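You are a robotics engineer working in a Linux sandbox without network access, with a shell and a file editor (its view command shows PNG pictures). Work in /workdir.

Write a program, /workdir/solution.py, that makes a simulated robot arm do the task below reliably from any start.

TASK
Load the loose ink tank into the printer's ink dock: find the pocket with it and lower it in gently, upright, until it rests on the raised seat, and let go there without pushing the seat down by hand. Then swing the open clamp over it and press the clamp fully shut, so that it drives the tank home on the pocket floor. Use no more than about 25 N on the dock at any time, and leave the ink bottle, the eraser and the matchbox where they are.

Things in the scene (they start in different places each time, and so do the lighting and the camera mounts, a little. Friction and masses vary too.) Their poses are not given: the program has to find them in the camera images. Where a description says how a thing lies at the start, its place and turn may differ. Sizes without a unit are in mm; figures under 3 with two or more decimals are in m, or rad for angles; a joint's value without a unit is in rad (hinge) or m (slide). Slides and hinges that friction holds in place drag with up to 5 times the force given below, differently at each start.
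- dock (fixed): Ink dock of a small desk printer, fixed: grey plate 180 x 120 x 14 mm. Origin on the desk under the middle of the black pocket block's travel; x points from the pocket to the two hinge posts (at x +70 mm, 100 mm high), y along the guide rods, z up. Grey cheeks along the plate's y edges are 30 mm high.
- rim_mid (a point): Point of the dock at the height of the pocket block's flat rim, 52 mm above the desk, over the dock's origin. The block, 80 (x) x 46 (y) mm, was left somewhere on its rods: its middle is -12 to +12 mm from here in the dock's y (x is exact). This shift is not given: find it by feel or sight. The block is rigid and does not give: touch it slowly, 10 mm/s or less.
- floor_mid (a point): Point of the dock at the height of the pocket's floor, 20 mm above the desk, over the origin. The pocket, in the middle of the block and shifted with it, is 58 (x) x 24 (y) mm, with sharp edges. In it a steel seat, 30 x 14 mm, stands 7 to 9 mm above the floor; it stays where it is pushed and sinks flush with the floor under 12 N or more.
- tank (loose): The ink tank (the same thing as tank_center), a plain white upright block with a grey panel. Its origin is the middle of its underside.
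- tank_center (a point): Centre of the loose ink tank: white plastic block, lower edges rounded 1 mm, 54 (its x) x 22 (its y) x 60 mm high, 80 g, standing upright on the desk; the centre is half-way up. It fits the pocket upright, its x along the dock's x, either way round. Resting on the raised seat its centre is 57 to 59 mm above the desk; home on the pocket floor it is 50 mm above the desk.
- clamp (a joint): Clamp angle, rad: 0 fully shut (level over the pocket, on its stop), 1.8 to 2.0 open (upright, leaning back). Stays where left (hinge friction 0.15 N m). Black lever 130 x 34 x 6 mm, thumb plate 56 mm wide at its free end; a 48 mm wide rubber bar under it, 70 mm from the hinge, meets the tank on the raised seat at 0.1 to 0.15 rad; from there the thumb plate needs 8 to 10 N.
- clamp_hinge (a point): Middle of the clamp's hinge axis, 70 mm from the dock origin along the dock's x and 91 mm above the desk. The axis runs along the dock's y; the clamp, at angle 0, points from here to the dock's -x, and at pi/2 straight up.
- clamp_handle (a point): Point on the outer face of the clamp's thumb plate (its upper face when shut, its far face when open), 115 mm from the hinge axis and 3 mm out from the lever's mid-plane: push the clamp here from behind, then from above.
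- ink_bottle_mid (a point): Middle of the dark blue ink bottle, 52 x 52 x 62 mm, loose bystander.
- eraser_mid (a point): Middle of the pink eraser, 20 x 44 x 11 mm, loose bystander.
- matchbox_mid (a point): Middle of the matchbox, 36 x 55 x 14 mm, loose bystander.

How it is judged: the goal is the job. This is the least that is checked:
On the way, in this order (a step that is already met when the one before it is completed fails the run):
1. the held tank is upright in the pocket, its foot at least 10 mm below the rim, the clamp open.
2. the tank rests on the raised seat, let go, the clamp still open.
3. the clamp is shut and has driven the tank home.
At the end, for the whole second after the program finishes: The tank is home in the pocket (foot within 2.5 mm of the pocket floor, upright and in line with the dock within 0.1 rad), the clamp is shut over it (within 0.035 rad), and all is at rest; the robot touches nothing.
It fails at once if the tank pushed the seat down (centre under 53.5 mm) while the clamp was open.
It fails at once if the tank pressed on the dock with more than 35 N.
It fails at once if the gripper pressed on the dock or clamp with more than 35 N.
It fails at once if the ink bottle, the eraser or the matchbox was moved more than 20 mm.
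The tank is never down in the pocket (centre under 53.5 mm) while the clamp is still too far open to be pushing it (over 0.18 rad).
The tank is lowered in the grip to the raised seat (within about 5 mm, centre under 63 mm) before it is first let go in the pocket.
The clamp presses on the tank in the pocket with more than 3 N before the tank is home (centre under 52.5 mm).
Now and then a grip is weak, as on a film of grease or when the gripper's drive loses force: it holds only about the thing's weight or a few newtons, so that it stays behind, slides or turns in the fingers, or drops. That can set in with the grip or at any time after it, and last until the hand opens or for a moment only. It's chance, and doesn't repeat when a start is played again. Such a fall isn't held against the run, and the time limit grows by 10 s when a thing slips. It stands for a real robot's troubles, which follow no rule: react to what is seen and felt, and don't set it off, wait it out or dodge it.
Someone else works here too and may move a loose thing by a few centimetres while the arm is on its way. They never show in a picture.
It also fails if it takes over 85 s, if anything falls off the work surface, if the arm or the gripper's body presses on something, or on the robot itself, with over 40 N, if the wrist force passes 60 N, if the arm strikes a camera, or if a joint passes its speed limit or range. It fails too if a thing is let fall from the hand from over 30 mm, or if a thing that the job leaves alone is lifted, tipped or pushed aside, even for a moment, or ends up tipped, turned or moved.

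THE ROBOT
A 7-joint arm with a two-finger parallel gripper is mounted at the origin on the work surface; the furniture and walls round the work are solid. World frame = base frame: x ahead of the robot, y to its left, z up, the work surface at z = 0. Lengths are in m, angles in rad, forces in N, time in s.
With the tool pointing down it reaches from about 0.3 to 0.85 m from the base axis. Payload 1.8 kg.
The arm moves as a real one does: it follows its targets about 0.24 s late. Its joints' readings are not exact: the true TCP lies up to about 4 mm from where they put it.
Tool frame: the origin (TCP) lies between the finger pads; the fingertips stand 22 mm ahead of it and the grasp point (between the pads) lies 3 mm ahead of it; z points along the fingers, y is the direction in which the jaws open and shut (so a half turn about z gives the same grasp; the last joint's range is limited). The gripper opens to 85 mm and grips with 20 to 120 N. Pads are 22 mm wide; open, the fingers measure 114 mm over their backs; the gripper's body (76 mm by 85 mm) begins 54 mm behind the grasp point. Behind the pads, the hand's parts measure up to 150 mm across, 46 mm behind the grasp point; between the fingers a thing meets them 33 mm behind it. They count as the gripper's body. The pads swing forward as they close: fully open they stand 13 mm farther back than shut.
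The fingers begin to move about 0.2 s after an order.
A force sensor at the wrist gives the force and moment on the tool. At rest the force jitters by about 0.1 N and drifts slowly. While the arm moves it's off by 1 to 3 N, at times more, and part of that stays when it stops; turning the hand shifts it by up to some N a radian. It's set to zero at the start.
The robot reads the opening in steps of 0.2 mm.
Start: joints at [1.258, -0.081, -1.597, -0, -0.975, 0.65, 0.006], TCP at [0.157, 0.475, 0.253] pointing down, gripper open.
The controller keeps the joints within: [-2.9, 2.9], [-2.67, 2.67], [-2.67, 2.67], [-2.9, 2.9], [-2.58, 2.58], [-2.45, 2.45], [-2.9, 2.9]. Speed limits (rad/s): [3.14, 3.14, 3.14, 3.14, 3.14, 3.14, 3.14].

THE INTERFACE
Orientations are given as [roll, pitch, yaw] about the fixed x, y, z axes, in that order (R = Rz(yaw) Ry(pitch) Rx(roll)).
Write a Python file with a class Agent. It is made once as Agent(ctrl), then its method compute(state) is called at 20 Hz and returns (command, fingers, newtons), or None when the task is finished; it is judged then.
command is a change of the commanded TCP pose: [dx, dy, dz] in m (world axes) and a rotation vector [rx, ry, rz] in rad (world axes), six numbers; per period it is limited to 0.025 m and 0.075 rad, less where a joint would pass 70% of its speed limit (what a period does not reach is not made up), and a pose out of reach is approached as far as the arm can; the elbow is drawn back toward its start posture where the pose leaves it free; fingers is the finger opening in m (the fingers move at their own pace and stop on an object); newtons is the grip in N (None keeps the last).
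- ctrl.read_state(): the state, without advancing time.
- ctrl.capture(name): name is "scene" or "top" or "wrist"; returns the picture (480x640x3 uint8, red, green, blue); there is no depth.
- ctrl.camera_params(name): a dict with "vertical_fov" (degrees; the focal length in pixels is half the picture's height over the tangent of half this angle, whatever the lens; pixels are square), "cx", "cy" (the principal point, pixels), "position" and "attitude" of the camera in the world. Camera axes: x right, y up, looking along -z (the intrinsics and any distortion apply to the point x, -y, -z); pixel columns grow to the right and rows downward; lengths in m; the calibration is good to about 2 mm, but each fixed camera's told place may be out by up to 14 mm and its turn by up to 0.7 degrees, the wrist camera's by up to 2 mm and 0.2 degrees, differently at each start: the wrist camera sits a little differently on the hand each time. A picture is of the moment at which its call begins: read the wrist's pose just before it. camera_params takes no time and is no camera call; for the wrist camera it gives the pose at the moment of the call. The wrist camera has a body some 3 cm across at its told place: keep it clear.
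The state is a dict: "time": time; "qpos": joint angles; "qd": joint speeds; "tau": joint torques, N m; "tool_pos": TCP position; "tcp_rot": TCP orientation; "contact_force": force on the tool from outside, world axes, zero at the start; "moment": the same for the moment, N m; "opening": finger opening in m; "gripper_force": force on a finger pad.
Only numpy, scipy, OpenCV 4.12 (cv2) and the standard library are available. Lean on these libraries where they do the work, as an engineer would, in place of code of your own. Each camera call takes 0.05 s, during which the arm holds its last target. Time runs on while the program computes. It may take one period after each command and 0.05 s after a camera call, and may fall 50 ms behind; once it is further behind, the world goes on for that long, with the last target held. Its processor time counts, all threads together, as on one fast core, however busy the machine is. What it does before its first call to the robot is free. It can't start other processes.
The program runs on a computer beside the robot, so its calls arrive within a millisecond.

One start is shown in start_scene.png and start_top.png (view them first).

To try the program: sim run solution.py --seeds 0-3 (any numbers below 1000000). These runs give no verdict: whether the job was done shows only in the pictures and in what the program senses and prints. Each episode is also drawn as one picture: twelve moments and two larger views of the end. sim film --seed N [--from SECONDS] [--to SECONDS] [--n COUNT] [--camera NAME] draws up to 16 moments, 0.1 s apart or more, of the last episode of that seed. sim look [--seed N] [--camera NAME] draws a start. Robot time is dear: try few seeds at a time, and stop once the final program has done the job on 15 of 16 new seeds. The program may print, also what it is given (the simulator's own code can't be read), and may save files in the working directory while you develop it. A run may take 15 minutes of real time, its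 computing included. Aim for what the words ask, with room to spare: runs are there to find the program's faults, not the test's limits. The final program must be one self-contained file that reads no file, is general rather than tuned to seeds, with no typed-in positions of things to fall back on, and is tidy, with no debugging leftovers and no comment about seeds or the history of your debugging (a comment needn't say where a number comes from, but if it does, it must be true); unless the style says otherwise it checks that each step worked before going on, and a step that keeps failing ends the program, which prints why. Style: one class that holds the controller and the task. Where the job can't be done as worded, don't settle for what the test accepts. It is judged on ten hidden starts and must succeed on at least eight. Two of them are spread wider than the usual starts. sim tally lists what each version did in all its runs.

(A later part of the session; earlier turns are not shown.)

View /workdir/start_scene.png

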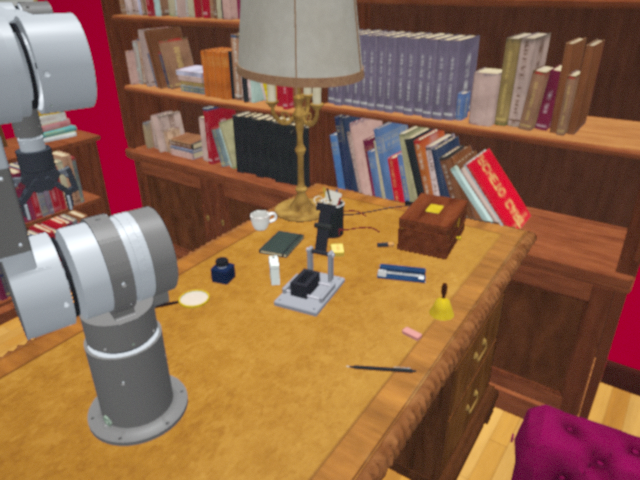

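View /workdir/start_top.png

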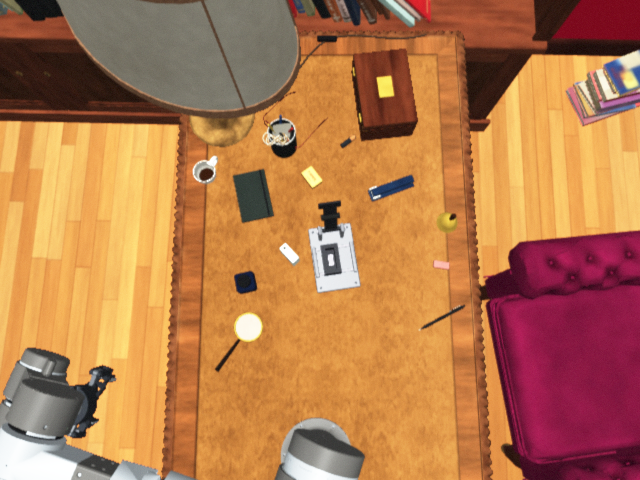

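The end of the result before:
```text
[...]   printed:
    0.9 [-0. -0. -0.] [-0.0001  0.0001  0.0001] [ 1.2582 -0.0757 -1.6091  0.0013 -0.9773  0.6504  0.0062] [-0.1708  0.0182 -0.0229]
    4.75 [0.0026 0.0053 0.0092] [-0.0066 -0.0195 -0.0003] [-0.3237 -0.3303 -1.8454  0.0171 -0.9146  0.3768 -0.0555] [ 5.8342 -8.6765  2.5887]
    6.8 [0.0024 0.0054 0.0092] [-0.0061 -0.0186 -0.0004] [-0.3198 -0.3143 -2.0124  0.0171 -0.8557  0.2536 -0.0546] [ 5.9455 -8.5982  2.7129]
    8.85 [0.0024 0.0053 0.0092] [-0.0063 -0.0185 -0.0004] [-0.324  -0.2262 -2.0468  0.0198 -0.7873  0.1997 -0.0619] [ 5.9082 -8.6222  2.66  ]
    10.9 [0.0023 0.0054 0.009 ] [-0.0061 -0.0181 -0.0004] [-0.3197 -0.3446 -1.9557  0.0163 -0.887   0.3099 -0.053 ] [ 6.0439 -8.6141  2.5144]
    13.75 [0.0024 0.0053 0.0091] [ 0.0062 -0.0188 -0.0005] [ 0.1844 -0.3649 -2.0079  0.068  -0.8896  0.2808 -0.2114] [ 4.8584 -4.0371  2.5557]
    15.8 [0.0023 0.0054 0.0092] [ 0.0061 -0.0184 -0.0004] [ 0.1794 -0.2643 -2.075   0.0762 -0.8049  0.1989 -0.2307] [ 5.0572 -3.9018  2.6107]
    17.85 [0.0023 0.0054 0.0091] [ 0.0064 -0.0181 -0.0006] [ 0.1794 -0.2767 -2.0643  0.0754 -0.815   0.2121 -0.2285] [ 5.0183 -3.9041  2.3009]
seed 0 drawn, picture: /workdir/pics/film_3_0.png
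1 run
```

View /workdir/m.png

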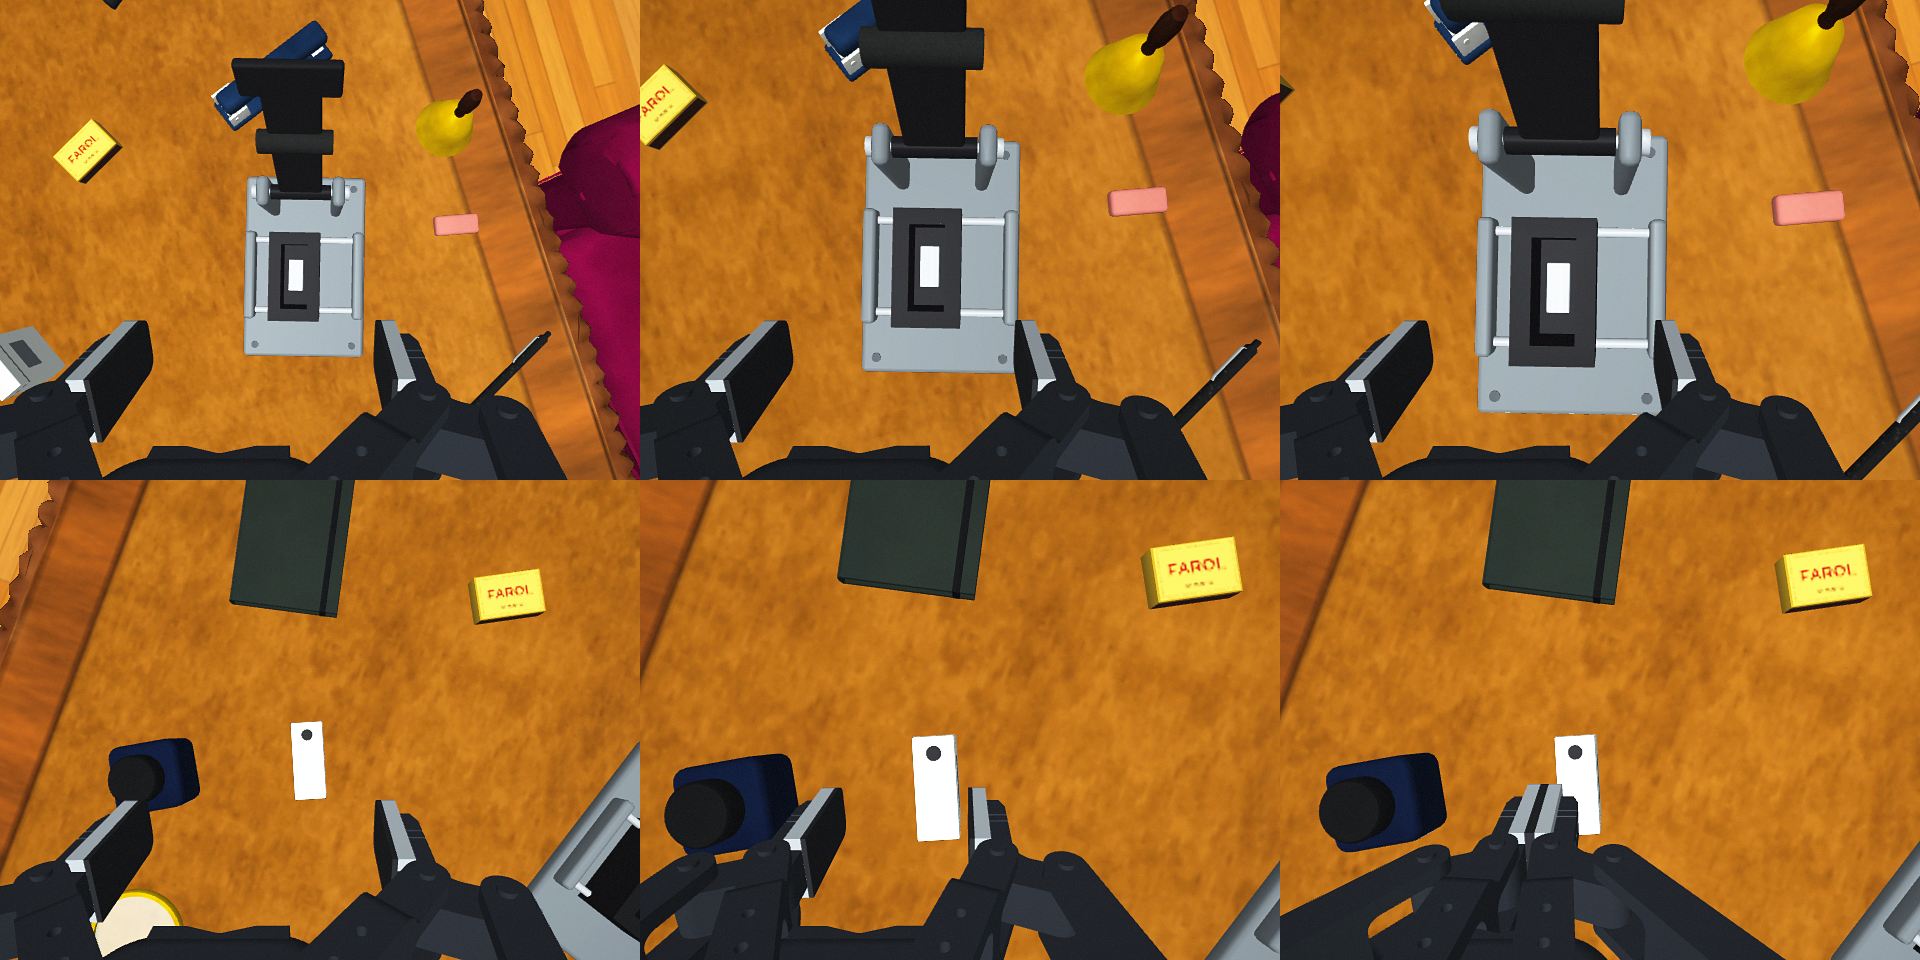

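```bash
cd /workdir; cat > t1.py <<'E'
import pickle,glob,numpy as np,cv2
from scipy.spatial.transform import Rotation as Rot
from scipy.optimize import least_squares
np.set_printoptions(precision=4,suppress=True,linewidth=200)
l,p=pickle.load(open('d/e.pkl','rb'))
for st,c,r in l[15:30]+l[90:150:2]+l[-40::2]:
    print(round(st['time'],2),(st['tool_pos']-c)*1000,c[2].round(4),st['contact_force'].round(2),st['opening'],st['gripper_force'])
cv2.imwrite('m.png',np.hstack([cv2.resize(p[3][2][200:380,200:340,::-1],None,fx=5,fy=5,interpolation=0),cv2.resize(p[6][2][220:400,220:360,::-1],None,fx=5,fy=5,interpolation=0)]))
o=pickle.load(open(sorted(glob.glob('d/p*.pkl'))[1],'rb'))
cv2.imwrite('m2.png',np.hstack([o['top'][1],o['scene'][1]])[...,::-1])
E
python3 t1.py; python3 -c "import matplotlib"
```

View /workdir/m.png

View /workdir/m2.png

```text
0.75 [-0.0427  0.0017 -0.0285] 0.2442 [-0.29 -0.02  0.07] 0.084925 0.0
0.8 [-0.1187 -0.2334 -0.3522] 0.2442 [-0.3   0.03 -0.38] 0.084925 0.0
0.85 [-0.1026 -0.2006 -0.3041] 0.2442 [-0.1  -0.19 -0.27] 0.084925 0.0
0.9 [-0.0548  0.0197 -0.0444] 0.2442 [-0.17  0.02 -0.02] 0.084925 0.0
1.0 [-0.228   0.0122 -0.3275] 0.2442 [-0.04 -0.03 -0.53] 0.084925 0.0
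1.05 [-0.4888  0.5864 -0.2518] 0.2442 [-0.12 -0.02 -0.31] 0.084925 0.0
1.1 [-0.9701  1.6843 -0.085 ] 0.2442 [-0.06  0.05 -0.12] 0.084925 0.0
1.15 [-1.8315  3.1552 -0.1924] 0.2442 [ 0.01  0.01 -0.26] 0.084925 0.0
1.2 [-3.0658  5.2849 -0.3422] 0.2442 [-0.01  0.05 -0.43] 0.084925 0.0
1.25 [-4.662   8.2986 -0.1732] 0.2443 [-0.08  0.2  -0.57] 0.084925 0.0
1.3 [-6.7246 12.0842  0.8604] 0.2443 [-0.84 -0.24 -0.8 ] 0.084925 0.0
1.35 [-8.5466 17.3091  2.9656] 0.2443 [-0.68  0.35 -1.17] 0.084925 0.0
1.4 [-9.9679 23.6513  5.7306] 0.2444 [-0.37  1.02 -0.51] 0.084925 0.0
1.45 [-11.2805  29.9555   8.4043] 0.2445 [-0.1   0.35  0.47] 0.084925 0.0
1.5 [-13.2353  34.9693   9.7548] 0.2445 [0.16 1.14 0.54] 0.084925 0.0
4.55 [2.4922 5.4502 9.2073] 0.25 [ 5.99 -8.46  2.4 ] 0.084925 0.0
4.65 [2.5732 5.3643 9.217 ] 0.25 [ 5.91 -8.52  2.48] 0.084925 0.0
4.75 [2.6486 5.2955 9.3037] 0.2499 [ 5.83 -8.68  2.59] 0.084925 0.0
4.9 [ 2.7347  5.2093 10.6863] 0.2486 [ 5.91 -8.58  2.45] 0.084925 0.0
5.0 [ 3.205   4.9724 15.0302] 0.2442 [ 5.88 -8.57  2.47] 0.084925 0.0
5.1 [ 4.3706  4.4355 23.091 ] 0.2363 [ 5.69 -8.55  2.32] 0.084925 0.0
5.2 [ 6.4102  3.4795 33.7209] 0.2252 [ 5.95 -9.13  3.25] 0.084925 0.0
5.3 [ 6.9063  3.0739 39.6557] 0.212 [ 6.46 -9.09  2.63] 0.084925 0.0
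5.4 [ 6.339   3.0058 43.0208] 0.198 [ 5.46 -8.16  2.03] 0.084925 0.0
5.5 [ 6.4464  2.689  44.8274] 0.1848 [ 5.37 -9.1   3.01] 0.084925 0.0
5.6 [ 6.0505  2.541  42.9384] 0.1737 [ 5.86 -8.55  3.04] 0.084925 0.0
5.7 [ 5.0832  2.6683 37.5629] 0.1658 [ 5.98 -8.95  2.95] 0.084925 0.0
5.8 [ 4.0892  2.8895 30.1917] 0.1614 [ 6.27 -9.    2.61] 0.084925 0.0
5.9 [ 3.2559  3.7236 22.2743] 0.1601 [ 5.95 -9.42  2.82] 0.084925 0.0
6.0 [ 2.7228  4.4575 16.0499] 0.16 [ 6.38 -8.3   2.74] 0.084925 0.0
6.1 [ 2.6021  4.9047 12.6364] 0.16 [ 6.08 -8.38  2.49] 0.084925 0.0
6.2 [ 2.6931  5.1267 11.0978] 0.16 [ 6.   -8.69  2.64] 0.084925 0.0
6.3 [ 2.6936  5.2558 10.3152] 0.16 [ 5.85 -8.82  2.56] 0.084925 0.0
6.4 [2.6036 5.3529 9.8223] 0.16 [ 5.96 -8.68  2.57] 0.084925 0.0
6.5 [2.5122 5.4002 9.517 ] 0.16 [ 5.9  -8.62  2.66] 0.084925 0.0
6.6 [2.4477 5.418  9.3383] 0.16 [ 5.96 -8.71  2.65] 0.084925 0.0
6.7 [2.4368 5.4251 9.2467] 0.16 [ 6.04 -8.61  2.72] 0.084925 0.0
6.8 [2.432  5.421  9.2261] 0.16 [ 5.95 -8.6   2.71] 0.084925 0.0
6.95 [2.294  5.4983 9.931 ] 0.1592 [ 5.9  -8.56  2.76] 0.084925 0.0
7.05 [ 1.8585  5.7211 12.3248] 0.1568 [ 5.96 -8.69  2.72] 0.084925 0.0
7.15 [ 1.1186  6.1092 16.2188] 0.1524 [ 6.1  -8.46  3.07] 0.084925 0.0
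7.25 [ 0.14    6.6415 20.503 ] 0.1462 [ 5.86 -8.46  2.43] 0.084925 0.0
7.35 [-0.5353  7.0742 24.5784] 0.1389 [ 6.26 -8.68  3.17] 0.084925 0.0
7.45 [-1.1261  7.4902 27.3399] 0.1311 [ 5.74 -8.15  2.81] 0.084925 0.0
7.55 [-1.3952  7.7664 28.3334] 0.1238 [ 6.32 -8.46  2.63] 0.084925 0.0
15.8 [2.3422 5.3813 9.1586] 0.11 [ 5.06 -3.9   2.61] 0.050095 0.0
15.95 [2.3456 5.3849 8.9699] 0.1102 [ 5.09 -3.85  2.63] 0.050095 0.0
16.05 [2.3468 5.3871 8.4819] 0.1106 [ 5.   -3.92  2.63] 0.050095 0.0
16.15 [2.3494 5.3876 7.6082] 0.1115 [ 5.11 -3.9   2.46] 0.036765 0.0
16.25 [2.3476 5.3848 6.3729] 0.1128 [ 5.13 -3.92  2.49] 0.021714999999999998 0.0
16.35 [2.3403 5.3871 4.8993] 0.1142 [ 5.08 -3.89  2.58] 0.006665 0.0
16.45 [2.3429 5.3881 3.3492] 0.1158 [ 5.06 -3.9   2.63] 0.0 0.0
16.55 [1.5519 5.2725 1.7065] 0.1172 [ 4.98 -3.79  2.41] 0.0 0.0
16.65 [0.8803 5.2207 1.5516] 0.1185 [ 5.07 -3.9   2.5 ] 0.0 0.0
16.75 [0.951  5.3197 3.1001] 0.1194 [ 4.79 -3.84  2.52] 0.0 0.0
16.85 [1.9928 5.5557 5.5309] 0.1198 [ 5.27 -4.    2.8 ] 0.0 0.0
16.95 [2.1383 5.6421 7.0133] 0.12 [ 5.1  -4.18  2.44] 0.0 0.0
17.05 [2.1657 5.6795 7.9538] 0.12 [ 5.15 -4.09  2.64] 0.0 0.0
17.15 [2.1989 5.7086 8.5062] 0.12 [ 4.95 -3.89  2.6 ] 0.0 0.0
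17.25 [2.1894 5.713  8.7668] 0.12 [ 4.89 -3.91  2.5 ] 0.0 0.0
17.35 [2.1814 5.7149 8.8889] 0.12 [ 5.04 -3.97  2.39] 0.0 0.0
17.45 [2.1966 5.7254 8.9784] 0.12 [ 5.   -3.98  2.42] 0.0 0.0
17.55 [2.2048 5.7288 9.0264] 0.12 [ 5.07 -3.98  2.31] 0.0 0.0
17.65 [2.2061 5.7278 9.0462] 0.12 [ 4.98 -4.05  2.31] 0.0 0.0
17.75 [2.213  5.7314 9.0704] 0.12 [ 4.98 -3.94  2.3 ] 0.0 0.0
Traceback (most recent call last):
  File "<string>", line 1, in <module>
    import matplotlib
ModuleNotFoundError: No module named 'matplotlib'
```

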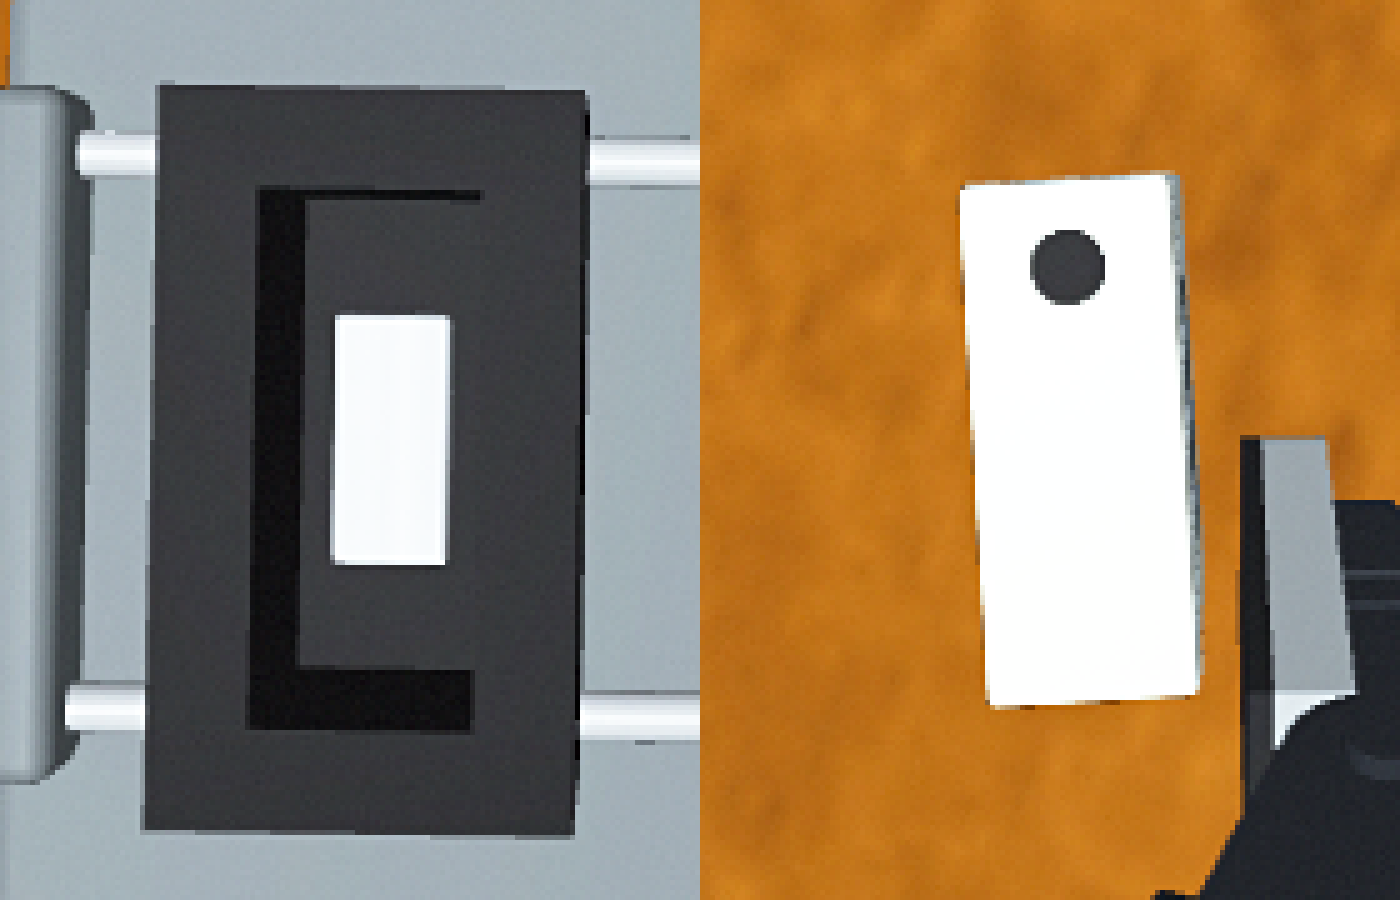

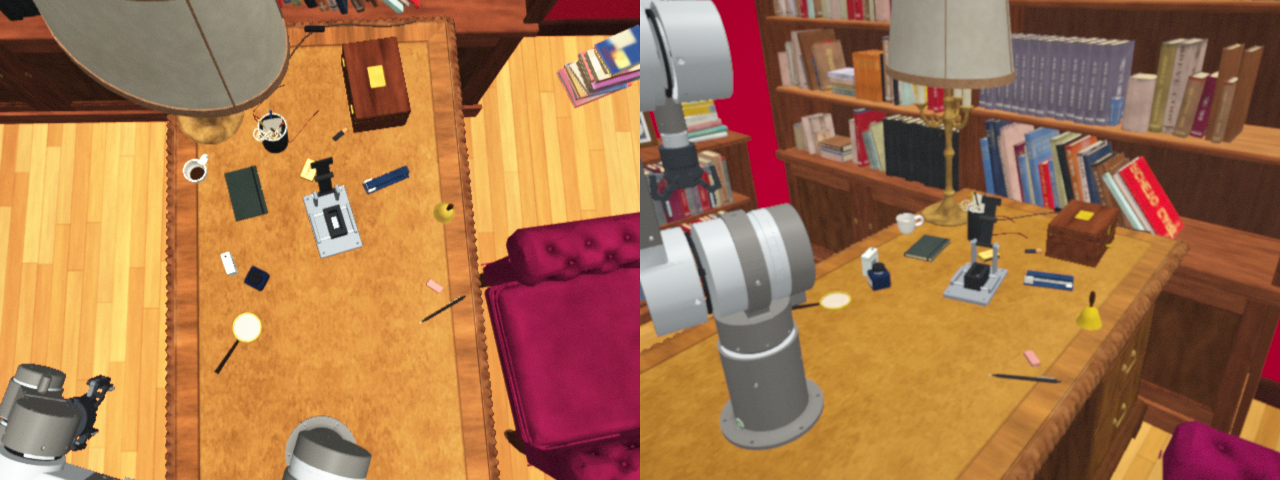

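```bash
cd /workdir; mkdir -p tops; for s in $(seq 0 47); do f=$(sim look --seed $s --camera top | sed 's/picture: //'); cp $f tops/$s.png; done; python3 -c "
import cv2,numpy as np
I=[cv2.imread(f'tops/{i}.png')[110:390,160:500] for i in range(8,48)]
cv2.imwrite('m.png',np.vstack([np.hstack(I[k:k+5]) for k in range(0,20,5)]))
cv2.imwrite('m2.png',np.vstack([np.hstack(I[k:k+5]) for k in range(20,40,5)]))
"
```

View /workdir/m.png

View /workdir/m2.png

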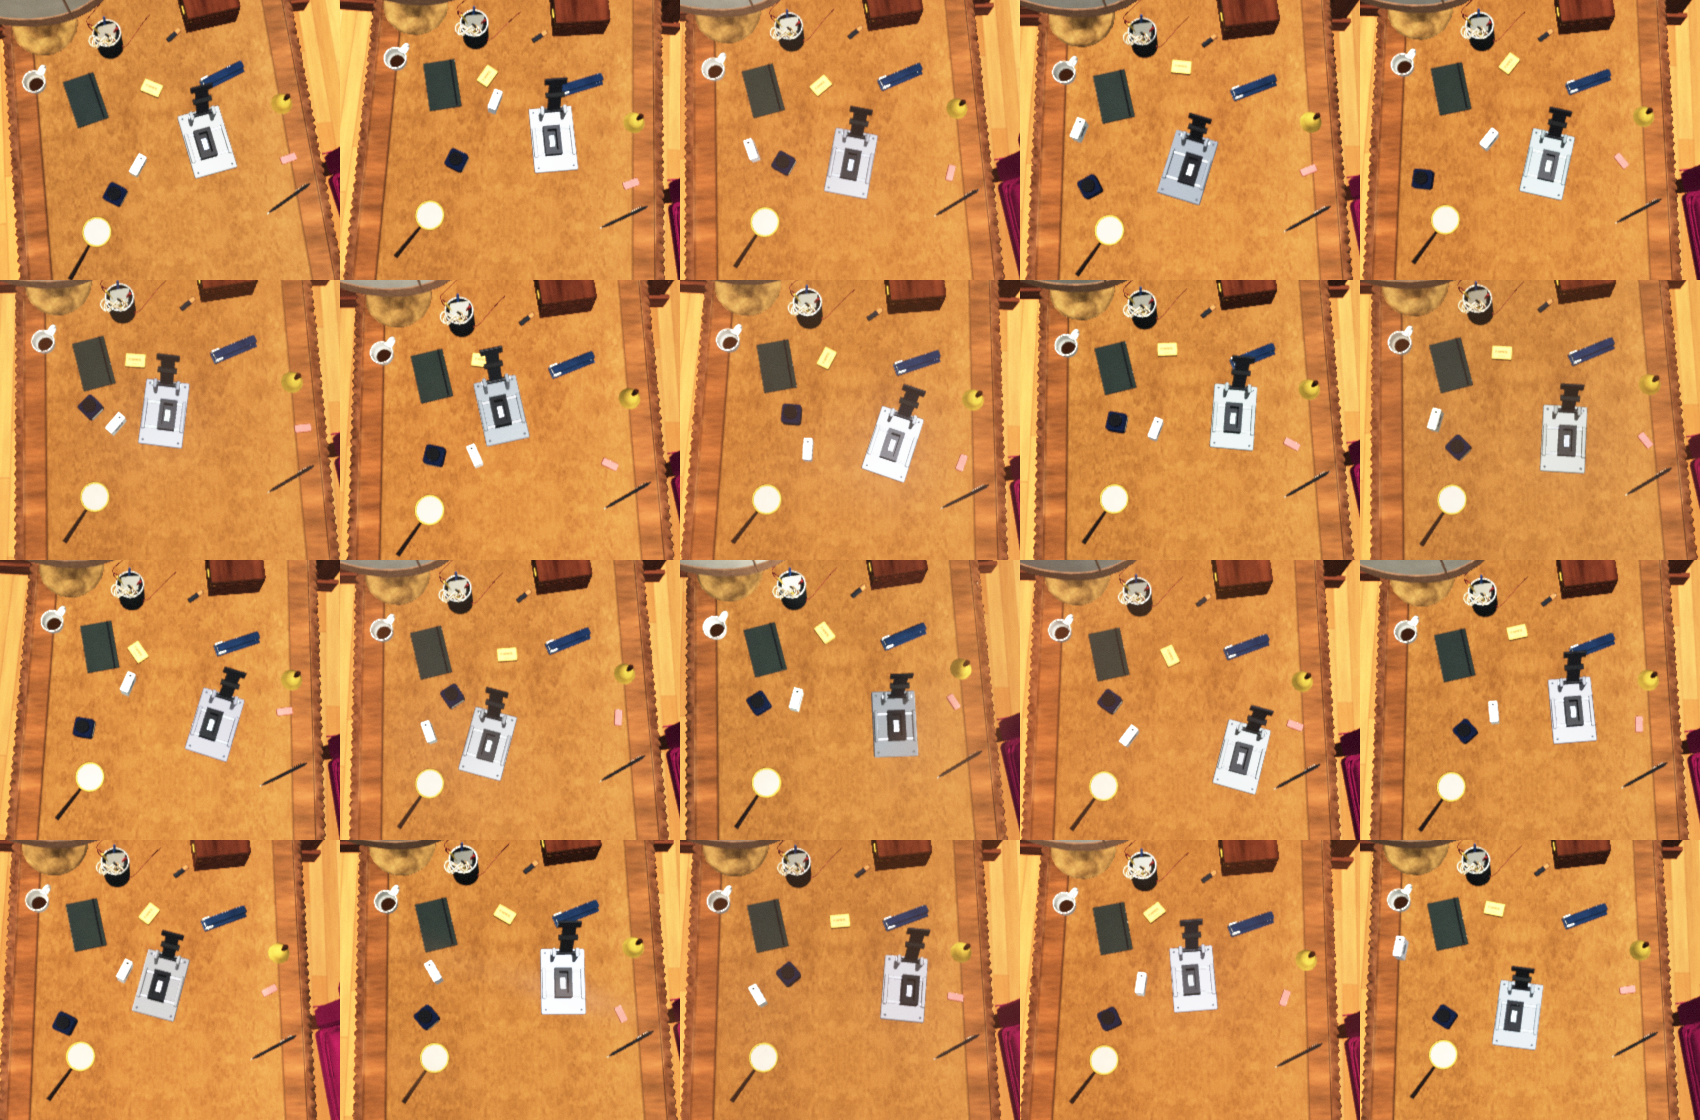

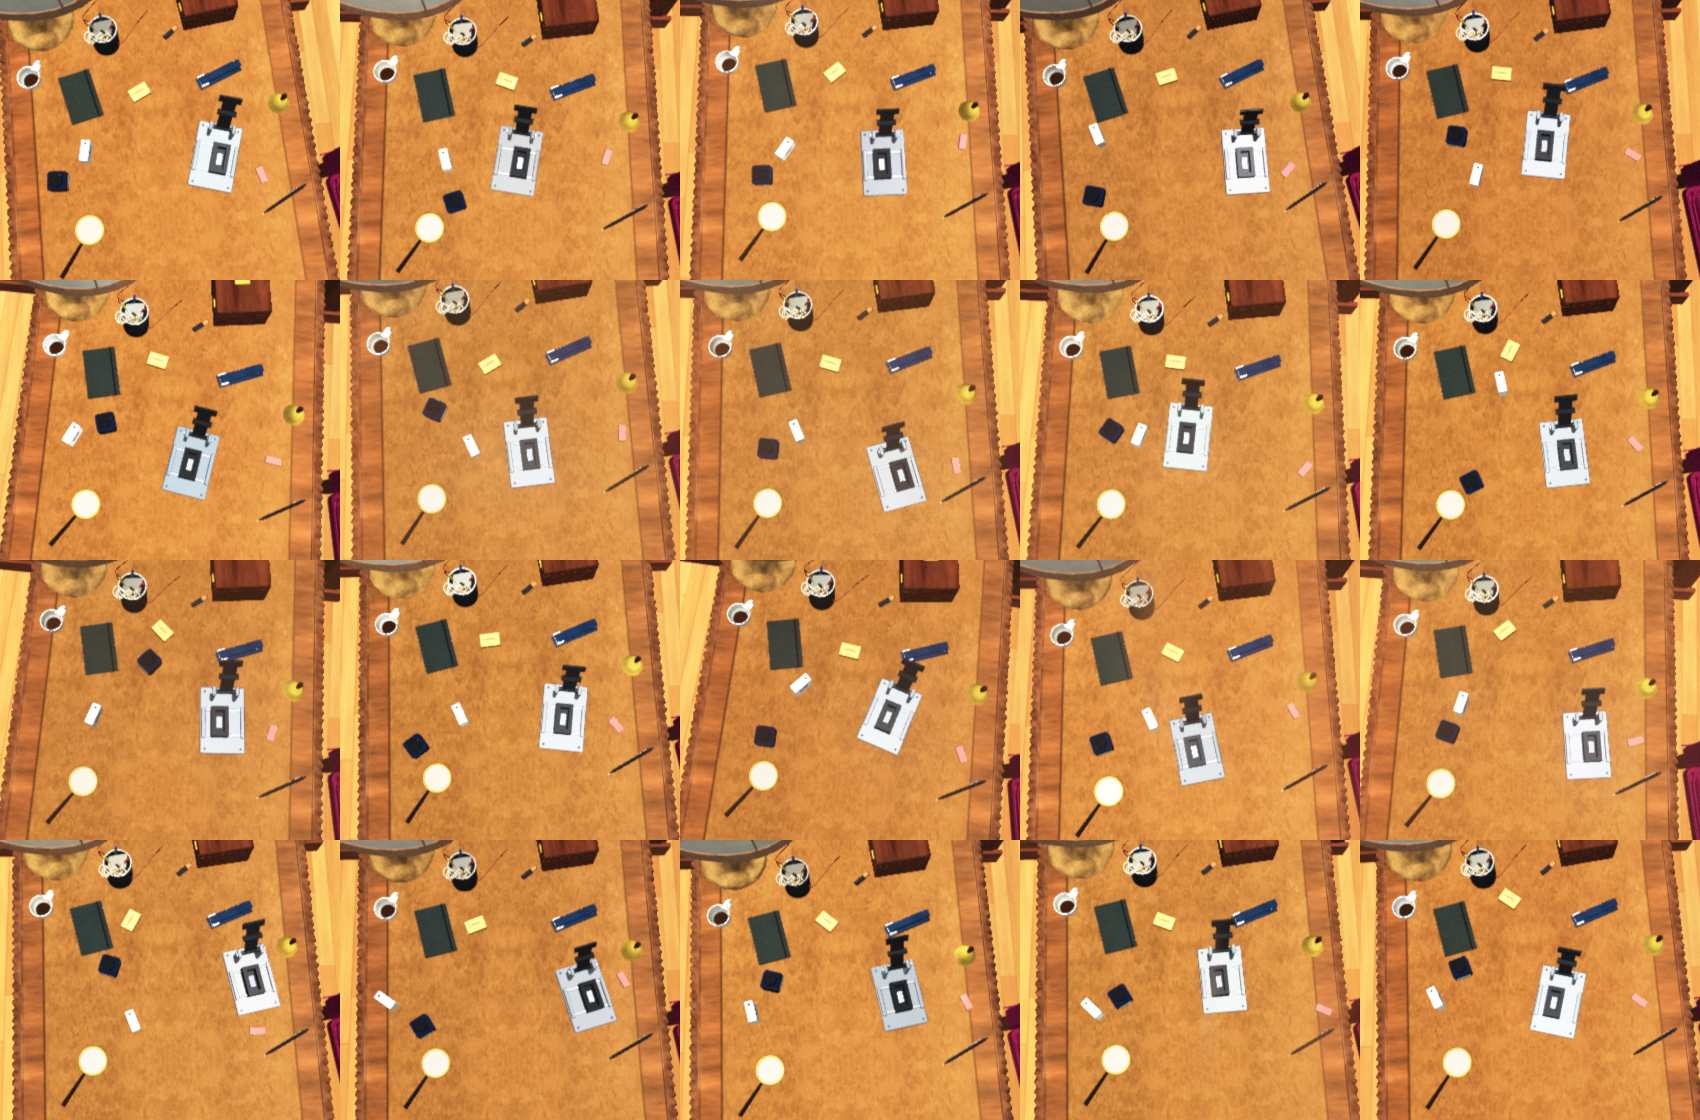

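```bash
cd /workdir; cat > solution.py <<'E'
"""Load the ink tank into the printer's dock and press the clamp shut over it."""
import cv2
import numpy as np
from scipy.ndimage import gaussian_filter1d, map_coordinates
from scipy.optimize import least_squares
from scipy.spatial.transform import Rotation

PERIOD = 0.05
TANK = np.array([0.054, 0.022, 0.060])
PLATE = np.array([0.180, 0.120, 0.014])
BLOCK = np.array([0.080, 0.046])
RIM_Z = 0.052
SEAT_Z = 0.028
HINGE_X, HINGE_Z = 0.070, 0.091
LEVER_HALF = 0.003
FINGERTIP = 0.022
PAD_HALF = 0.011
LEAN = 0.315
GRIP_DEPTH = 0.005
JAW_GAP = 0.037
GRIP_FORCE = 70.0
CARRY_Z = 0.075


class Agent:
    def __init__(self, ctrl):
        cv2.setNumThreads(1)
        self.ctrl = ctrl
        self.state = ctrl.read_state()
        self.goal = self.hand()
        self.sent = self.hand()
        self.fingers, self.newtons = 0.085, GRIP_FORCE
        self.force_zero = np.zeros(3)
        self.job = self.run()

    def compute(self, state):
        self.state = state
        try:
            next(self.job)
        except StopIteration:
            return None
        except RuntimeError as reason:
            print(f"Stopped at {state['time']:.1f} s: {reason}")
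            return None
        shift, turn = self.difference(self.sent, self.goal)
        shift *= min(1.0, 0.024 / max(np.linalg.norm(shift), 1e-9))
        turn *= min(1.0, 0.07 / max(np.linalg.norm(turn), 1e-9))
        self.sent = self.displaced(self.sent, shift, turn)
        return np.r_[shift, turn], self.fingers, self.newtons

    @staticmethod
    def frame(position=(0, 0, 0), rpy=(0, 0, 0)):
        pose = np.eye(4)
        pose[:3, :3] = Rotation.from_euler("xyz", rpy).as_matrix()
        pose[:3, 3] = position
        return pose

    @staticmethod
    def displaced(pose, shift, turn=(0, 0, 0)):
        moved = pose.copy()
        moved[:3, :3] = Rotation.from_rotvec(turn).as_matrix() @ pose[:3, :3]
        moved[:3, 3] += shift
        return moved

    @staticmethod
    def difference(start, end):
        turn = Rotation.from_matrix(end[:3, :3] @ start[:3, :3].T).as_rotvec()
        return end[:3, 3] - start[:3, 3], turn

    @staticmethod
    def transform(pose, points):
        return np.asarray(points) @ pose[:3, :3].T + pose[:3, 3]

    @staticmethod
    def heading(pose):
        return np.arctan2(pose[1, 0], pose[0, 0])

    def hand(self):
        return self.frame(self.state["tool_pos"], self.state["tcp_rot"])

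    def force(self):
        return self.state["contact_force"] - self.force_zero

    def hand_at(self, base, offset, lean=LEAN):
        return base @ self.frame(offset, (np.pi, -lean, 0))

    def wait(self, seconds):
        for _ in range(round(seconds / PERIOD)):
            yield

    def tare(self):
        samples = []
        for _ in range(4):
            yield
            samples.append(self.state["contact_force"])
        self.force_zero = np.mean(samples, axis=0)

    def glide(self, target, speed=0.3):
        start = self.goal
        shift, turn = self.difference(start, target)
        distance, angle = np.linalg.norm(shift), np.linalg.norm(turn)
        seconds = max(1.57 * distance / speed, 1.57 * angle / 1.0, 2.2 * np.sqrt(distance), 0.1)
        for phase in np.linspace(0, np.pi, int(seconds / PERIOD) + 2)[1:]:
            share = (1 - np.cos(phase)) / 2
            self.goal = self.displaced(start, share * shift, share * turn)
            yield

    def settle(self):
        for _ in range(3):
            yield from self.wait(0.3)
            for _ in range(30):
                before = self.hand()
                yield
                if np.linalg.norm(self.difference(before, self.hand())[0]) < 0.00012:
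                    break
            shift, turn = self.difference(self.hand(), self.goal)
            if np.linalg.norm(shift) < 0.0015 and np.linalg.norm(turn) < 0.006:
                return
            self.sent = self.hand()
        raise RuntimeError("the arm does not reach its target")

    def move(self, target, speed=0.3):
        yield from self.glide(target, speed)
        yield from self.settle()

    def look(self, name):
        told = self.ctrl.camera_params(name)
        self.state = self.ctrl.read_state()
        hand = self.hand()
        image = self.ctrl.capture(name)
        focal = image.shape[0] / 2 / np.tan(np.radians(told["vertical_fov"]) / 2)
        return {
            "image": image, "hand": hand,
            "pose": self.frame(told["position"], told["attitude"]) @ np.diag([1.0, -1, -1, 1]),
            "matrix": np.array([[focal, 0, told["cx"]], [0, focal, told["cy"]], [0, 0, 1]]),
        }

    def project(self, view, points):
        rays = self.transform(np.linalg.inv(view["pose"]), points) @ view["matrix"].T
        return rays[..., :2] / rays[..., 2:]

    @staticmethod
    def on_plane(view, pixels, height):
        rays = np.c_[pixels, np.ones(len(pixels))] @ np.linalg.inv(view["matrix"]).T @ view["pose"][:3, :3].T
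        eye = view["pose"][:3, 3]
        return eye + rays * ((height - eye[2]) / rays[:, 2:])

    @staticmethod
    def pale(image, brightness):
        return cv2.inRange(cv2.cvtColor(image, cv2.COLOR_RGB2HSV), (0, 0, brightness), (180, 60, 255))

    def match_rectangle(self, view, mask, size, height, cell, border):
        xs, ys = np.arange(0.2, 0.9, cell), np.arange(-0.5, 0.5, cell)
        corners = np.float32([[0, 0], [len(xs) - 1, 0], [len(xs) - 1, len(ys) - 1], [0, len(ys) - 1]])
        world = np.c_[corners * cell + (xs[0], ys[0]), np.full(4, height)]
        warp = cv2.getPerspectiveTransform(np.float32(self.project(view, world)), corners)
        plan = cv2.warpPerspective(np.float32(mask) / 255, warp, (len(xs), len(ys)))
        half = int(np.hypot(*(size + 2 * border)) / 2 / cell) + 1
        gy, gx = np.mgrid[-half:half + 1, -half:half + 1] * cell
        best = (-np.inf, None)
        for yaw in np.radians(np.arange(-90, 90, 6)):
            c, s = np.cos(yaw), np.sin(yaw)
            outside = np.maximum(abs(c * gx + s * gy) - size[0] / 2, abs(c * gy - s * gx) - size[1] / 2)
            inner, outer = (outside <= 0) & (outside > -2 * border), (outside > 0) & (outside < border)
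            score = cv2.filter2D(plan, -1, np.float32(inner / inner.sum() - outer / outer.sum()),
                                 borderType=cv2.BORDER_CONSTANT)
            _, peak, _, (i, j) = cv2.minMaxLoc(score)
            if peak > best[0]:
                best = (peak, self.frame((xs[i], ys[j], 0), (0, 0, yaw)))
        return best

    def survey(self):
        view = self.look("top")
        score, dock = self.match_rectangle(view, self.pale(view["image"], 110), PLATE[:2], PLATE[2], 0.004, 0.012)
        mask = self.pale(view["image"], 190)
        outline = self.transform(dock, self.rectangle(PLATE[:2] + 0.02, PLATE[2]))
        cv2.fillConvexPoly(mask, np.int32(self.project(view, outline)), 0)
        tank_score, tank = self.match_rectangle(view, mask, TANK[:2], TANK[2], 0.003, 0.012)
        self.scores = score, tank_score
        return dock, tank

    @staticmethod
    def rectangle(size, height):
        return np.c_[np.array([[1, 1], [-1, 1], [-1, -1], [1, -1]]) * size / 2, np.full(4, height)]

    def outlines(self, view, mask, height):
        """Level rectangles round the blobs of a mask: (pose, size, fill), long side along x."""
        for contour in cv2.findContours(mask, cv2.RETR_LIST, cv2.CHAIN_APPROX_SIMPLE)[0]:
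            if cv2.contourArea(contour) < 400:
                continue
            points = np.float32(self.on_plane(view, contour[:, 0], height)[:, :2] * 1000)
            centre, size, angle = cv2.minAreaRect(points)
            yaw = np.radians(angle + (90 if size[0] < size[1] else 0))
            yaw = (yaw + np.pi / 2) % np.pi - np.pi / 2
            pose = self.frame((centre[0] / 1000, centre[1] / 1000, 0), (0, 0, yaw))
            yield pose, np.sort(size)[::-1] / 1000, cv2.contourArea(points) / (size[0] * size[1])

    def fit_outline(self, view, shade, corners, pose, free):
        """Fit a polygon to the edges where `shade` falls outwards; `free` picks from x, y, z, roll, pitch, yaw."""
        share = np.linspace(0.06, 0.94, 30)[None, :, None]
        sides = np.roll(corners, -1, axis=0) - corners
        points = (corners[:, None] + share * sides[:, None]).reshape(-1, 3)
        along = np.repeat(sides, share.size, axis=0)

        def posed(values):
            change = np.zeros(6)
            change[free] = values
            return pose @ self.frame(change[:3] / 1000, change[3:] / 50)

        values = np.zeros(len(free))
        for reach in (8, 3):
            current = posed(values)
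            pixels = self.project(view, self.transform(current, points))
            tangent = self.project(view, self.transform(current, points + 0.01 * along)) - pixels
            normal = tangent[:, ::-1] * (-1, 1) / np.linalg.norm(tangent, axis=1, keepdims=True)
            steps = np.arange(-reach, reach + 0.01, 0.1)
            probes = pixels[:, None] + steps[:, None] * normal[:, None]
            profile = map_coordinates(shade, (probes[..., 1], probes[..., 0]), order=1, mode="nearest")
            fall = -gaussian_filter1d(profile, 6, axis=1, order=1, mode="nearest") * 10
            found = fall.max(axis=1) > 0.2
            if found.sum() < 20:
                return pose, 0.0
            edge = pixels + steps[fall.argmax(axis=1), None] * normal

            def misfit(values):
                offset = self.project(view, self.transform(posed(values), points)) - edge
                return (offset * normal).sum(axis=1)[found]

            values = least_squares(misfit, values, loss="cauchy", f_scale=0.7, max_nfev=15).x
        return posed(values), np.sum(abs(misfit(values)) < 1) / len(points)

    def see_block(self, view, near):
        grey = view["image"].max(axis=2)
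        for level in (100, 125, 150, 75):
            for pose, size, fill in self.outlines(view, np.uint8(grey < level), RIM_Z):
                if abs(size - BLOCK).max() < 0.008 and fill > 0.85:
                    shade = np.clip((level - np.float32(grey)) / 80, -0.5, 0.5)
                    pose, support = self.fit_outline(view, -np.float32(grey) / 100, self.rectangle(BLOCK, RIM_Z), pose, [0, 1, 2, 5])
                    self.support = support
                    if support > 0.7:
                        return pose
        return None

    def see_tank(self, view):
        white = view["image"].min(axis=2)
        for level in (235, 205, 175):
            for pose, size, fill in self.outlines(view, np.uint8(white > level), TANK[2]):
                if abs(size - TANK[:2]).max() < 0.007 and fill > 0.8:
                    pose, support = self.fit_tank(view, pose, [0, 1, 2, 5])
                    if support > 0.6:
                        return pose
        return None

    def fit_tank(self, view, pose, free):
        white = np.float32(view["image"].min(axis=2))
        shade = np.clip((white - 160) / 90, 0, 1)
        pose, support = self.fit_outline(view, shade, self.rectangle(TANK[:2], TANK[2]), pose, free)
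        self.support = support
        return pose, support

    def camera_over(self, base, height):
        told = self.ctrl.camera_params("wrist")
        self.state = self.ctrl.read_state()
        mount = self.transform(np.linalg.inv(self.hand()), told["position"])
        pose = self.hand_at(base, (0, 0, height))
        return self.displaced(pose, -pose[:3, :3] @ mount)

    def note(self, *a):
        pass

    def run(self):
        dock, tank = self.survey()
        self.note("survey", dock, tank, self.scores)
        yield from self.move(self.camera_over(dock @ self.frame((-0.015, 0, 0)), 0.33), 0.5)
        for height in (0.27, 0.27):
            block = self.see_block(self.look("wrist"), dock)
            self.note("block", block, self.support)
            yield from self.move(self.camera_over(block @ self.frame((-0.012, 0, 0)), height))
        block = self.see_block(self.look("wrist"), dock)
        self.note("block", block, self.support)
        self.fingers = JAW_GAP
        yield from self.glide(self.displaced(self.goal, (0, 0, 0.02)))
        yield from self.move(self.camera_over(tank @ self.frame((-0.02, 0, 0)), 0.29), 0.4)
        tank = self.see_tank(self.look("wrist"))
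        self.note("tank", tank, self.support)
        yield from self.move(self.hand_at(tank, (0, 0, TANK[2] + 0.035)))
        tank, support = self.fit_tank(self.look("wrist"), tank, [0, 1, 2, 5])
        self.note("tank", tank, self.support)
        yield from self.move(self.hand_at(tank, (0, 0, TANK[2] - GRIP_DEPTH)), 0.08)
        self.note("tank", *self.fit_tank(self.look("wrist"), tank, [0, 1, 2, 5]))
        self.fingers = 0.0
        yield from self.wait(0.8)
        tank, support = self.fit_tank(self.look("wrist"), tank, [0, 1, 2, 5])
        self.note("gripped", tank, support)
        held = np.linalg.inv(self.hand()) @ tank
        yield from self.move(self.displaced(self.goal, (0, 0, CARRY_Z)), 0.15)
        tank, support = self.fit_tank(self.look("wrist"), self.hand() @ held, [0, 1, 2, 5])
        held = np.linalg.inv(self.hand()) @ tank
        self.note("held", held, support)
        yield from self.move(block @ self.frame((0, 0, CARRY_Z)) @ np.linalg.inv(held), 0.2)
        yield from self.move(block @ self.frame((0, 0, RIM_Z + 0.005)) @ np.linalg.inv(held), 0.05)
        tank, support = self.fit_tank(self.look("wrist"), self.hand() @ held, [0, 1, 2, 5])
        self.note("held", np.linalg.inv(self.hand()) @ tank, support)
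        yield from self.tare()
        self.note("lower")
        while True:
            foot = (np.linalg.inv(block) @ self.hand() @ held)[2, 3]
            if self.force()[2] > 2.5 or foot < SEAT_Z - 0.004:
                break
            self.goal = self.displaced(self.goal, (0, 0, -PERIOD * (0.007 if foot > SEAT_Z + 0.006 else 0.003)))
            yield
        self.note("contact", foot, self.force())
        self.goal[2, 3] = self.hand()[2, 3]
        yield from self.wait(0.7)
        self.look("wrist")
        if foot > 0.035:
            raise RuntimeError("rim")
        self.fingers = JAW_GAP
        yield from self.wait(0.6)
        yield from self.move(self.displaced(self.goal, (0, 0, 0.045)), 0.1)
        self.note("seated", np.linalg.inv(block) @ self.fit_tank(self.look("wrist"), block @ self.frame((0, 0, SEAT_Z)), [0, 1, 2, 5])[0], self.support)
        dock = block

        def pusher(angle):
            radius = 0.117
            x = HINGE_X - radius * np.cos(angle) + LEVER_HALF * np.sin(angle)
            z = HINGE_Z + radius * np.sin(angle) + LEVER_HALF * np.cos(angle)
            return self.hand_at(dock, (x + PAD_HALF, 0, z + FINGERTIP), 0)

        self.fingers = 0.0
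        yield from self.glide(self.hand_at(dock, (-0.01, 0, 0.27)))
        behind = pusher(2.2)
        yield from self.glide(self.displaced(behind, (0, 0, 0.27 - behind[2, 3])))
        yield from self.move(behind, 0.1)
        self.look("wrist")
        yield from self.tare()
        self.note("swing")
        for angle in np.arange(2.2, 0.28, -0.3 * PERIOD):
            self.goal = pusher(angle)
            yield
            if np.linalg.norm(self.force()) > 18:
                raise RuntimeError("swing force")
        self.note("press")
        while angle > -0.06 and self.force()[2] < 17:
            angle -= PERIOD * 0.03
            self.goal = pusher(angle)
            yield
        self.note("pressed", np.linalg.inv(dock) @ self.hand(), angle)
        yield from self.move(self.displaced(self.goal, (0, 0, 0.05)), 0.1)
        self.look("wrist")
E
cat > devtail.py <<'E'


import pickle, time as _t
np.set_printoptions(precision=2,suppress=True,linewidth=200)
_Base=Agent
class Agent(_Base):
    def __init__(s,c):
        s.log=[];s.views=[];s.notes=[]; super().__init__(c)
    def note(s,*a):
        f=lambda x: np.r_[x[:3,3]*1000,np.degrees(Rotation.from_matrix(x[:3,:3]).as_euler('xyz'))] if getattr(x,'shape',0)==(4,4) else (np.round(x,4).item() if isinstance(x,float) else x)
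        print(f"{s.state['time']:.2f}",*[f(x) for x in a]); s.notes.append((s.state['time'],a))
    def look(s,n):
        v=super().look(n); s.views.append(dict(v,name=n,t=s.state['time'])); return v
    def compute(s,st):
        try: r=super().compute(st)
        except Exception:
            import traceback; print(traceback.format_exc()); r=None
        s.log.append(dict(st,goal=s.goal.copy(),f=s.force(),fingers=s.fingers))
        if r is None:
            n=f'/workdir/d/r{int(_t.time()*100)%10**7}.pkl'; print('saved',n)
            pickle.dump((s.log,s.views,s.notes),open(n,'wb'))
        return r
E
cat > t2.py <<'E'
import pickle,glob,numpy as np,cv2,time,solution
o=pickle.load(open(sorted(glob.glob('d/p*.pkl'))[0],'rb'))
class C:
    def read_state(s): return o['st']
    def camera_params(s,n): return o[n][0]
    def capture(s,n): return s.im
c=C();a=solution.Agent(c)
for i in range(48):
    c.im=cv2.imread(f'tops/{i}.png')[...,::-1].copy(); t=time.time(); d,k=a.survey()
    print(i,np.round(a.scores,2),d[:2,3].round(3),round(a.heading(d),2),k[:2,3].round(3),round(a.heading(k),2),round(time.time()-t,2))
E
python3 t2.py
```

```text
0 [0.84 0.88] [ 0.532 -0.172] -0.31 [0.521 0.112] 0.42 0.22
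1 [0.82 0.9 ] [ 0.64  -0.016] 0.31 [0.518 0.259] 0.31 0.22
2 [0.85 0.89] [ 0.532 -0.088] -0.21 [0.353 0.274] 0.52 0.2
3 [0.82 0.87] [ 0.448 -0.092] 0.1 [0.47  0.223] 0.0 0.2
4 [0.85 0.88] [0.472 0.024] -0.21 [0.413 0.34 ] 0.84 0.21
5 [0.85 0.9 ] [ 0.472 -0.084] -0.1 [0.5   0.058] 0.1 0.22
6 [0.86 0.87] [ 0.524 -0.004] -0.1 [0.59  0.178] -0.73 0.22
7 [0.79 0.83] [ 0.488 -0.124] -0.21 [0.488 0.256] -0.31 0.23
8 [0.81 0.88] [ 0.556 -0.108] 0.31 [0.488 0.076] -0.52 0.22
9 [0.82 0.9 ] [ 0.564 -0.128] 0.1 [0.662 0.031] -0.42 0.21
10 [0.83 0.82] [ 0.496 -0.012] -0.21 [0.524 0.25 ] 0.31 0.2
11 [0.83 0.89] [ 0.488 -0.004] -0.31 [0.584 0.289] -0.31 0.19
12 [0.84 0.89] [ 0.496 -0.056] -0.21 [0.557 0.1  ] -0.63 0.2
13 [0.85 0.85] [0.58  0.008] -0.1 [0.545 0.136] -0.73 0.2
14 [0.87 0.86] [0.588 0.016] 0.21 [0.458 0.085] 0.42 0.21
15 [0.86 0.87] [ 0.496 -0.124] -0.31 [0.476 0.103] 0.0 0.2
16 [0.85 0.88] [ 0.568 -0.128] -0.1 [0.53  0.082] -0.42 0.21
17 [0.84 0.88] [ 0.508 -0.1  ] -0.1 [0.557 0.244] -0.21 0.2
18 [0.84 0.87] [ 0.492 -0.128] -0.31 [0.599 0.103] -0.42 0.2
19 [0.78 0.87] [0.444 0.052] -0.31 [0.467 0.205] 0.42 0.19
20 [0.79 0.78] [ 0.496 -0.128] 0.0 [0.554 0.133] -0.21 0.19
21 [0.79 0.87] [ 0.408 -0.148] -0.31 [0.458 0.154] -0.63 0.18
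22 [0.83 0.89] [ 0.532 -0.124] 0.1 [0.521 0.088] 0.1 0.19
23 [0.8  0.86] [0.548 0.016] -0.21 [0.581 0.112] -0.42 0.18
24 [0.88 0.87] [ 0.556 -0.152] 0.0 [0.575 0.196] 0.52 0.19
25 [0.82 0.87] [ 0.536 -0.156] -0.1 [0.512 0.235] 0.52 0.19
26 [0.85 0.85] [ 0.564 -0.016] 0.1 [0.545 0.121] -0.1 0.19
27 [0.83 0.86] [0.464 0.024] -0.1 [0.644 0.343] -0.1 0.19
28 [0.85 0.89] [ 0.516 -0.132] -0.21 [0.524 0.217] -0.1 0.19
29 [0.82 0.86] [ 0.504 -0.028] -0.21 [0.5   0.163] 0.21 0.19
30 [0.8  0.76] [ 0.5 -0.1] 0.0 [0.53  0.163] -0.52 0.21
31 [0.79 0.89] [ 0.504 -0.16 ] 0.1 [0.569 0.238] 0.42 0.2
32 [0.88 0.89] [ 0.548 -0.052] -0.1 [0.461 0.133] -0.21 0.2
33 [0.82 0.71] [ 0.444 -0.064] -0.21 [0.518 0.253] -0.52 0.19
34 [0.86 0.88] [ 0.472 -0.06 ] 0.1 [0.485 0.094] 0.42 0.19
35 [0.78 0.9 ] [ 0.412 -0.132] 0.21 [0.524 0.133] 0.42 0.21
36 [0.87 0.87] [ 0.516 -0.004] -0.1 [0.512 0.127] -0.42 0.21
37 [0.85 0.89] [ 0.468 -0.1  ] 0.1 [0.656 0.07 ] 0.21 0.2
38 [0.84 0.89] [ 0.504 -0.148] 0.0 [0.515 0.196] -0.42 0.2
39 [0.87 0.88] [ 0.512 -0.152] -0.1 [0.515 0.124] 0.42 0.21
40 [0.87 0.86] [ 0.516 -0.116] -0.42 [0.596 0.124] -0.84 0.21
41 [0.83 0.89] [ 0.428 -0.028] 0.21 [0.503 0.097] 0.42 0.21
42 [0.82 0.88] [ 0.436 -0.16 ] 0.0 [0.545 0.175] -0.31 0.2
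43 [0.81 0.88] [ 0.56  -0.232] 0.21 [0.446 0.091] 0.42 0.21
44 [0.79 0.86] [ 0.516 -0.216] 0.31 [0.5   0.319] 0.94 0.2
45 [0.82 0.88] [ 0.52 -0.14] 0.21 [0.47  0.253] 0.21 0.2
46 [0.85 0.8 ] [ 0.56  -0.096] 0.1 [0.479 0.25 ] 0.84 0.21
47 [0.87 0.86] [ 0.5   -0.084] -0.21 [0.506 0.244] 0.42 0.21
```

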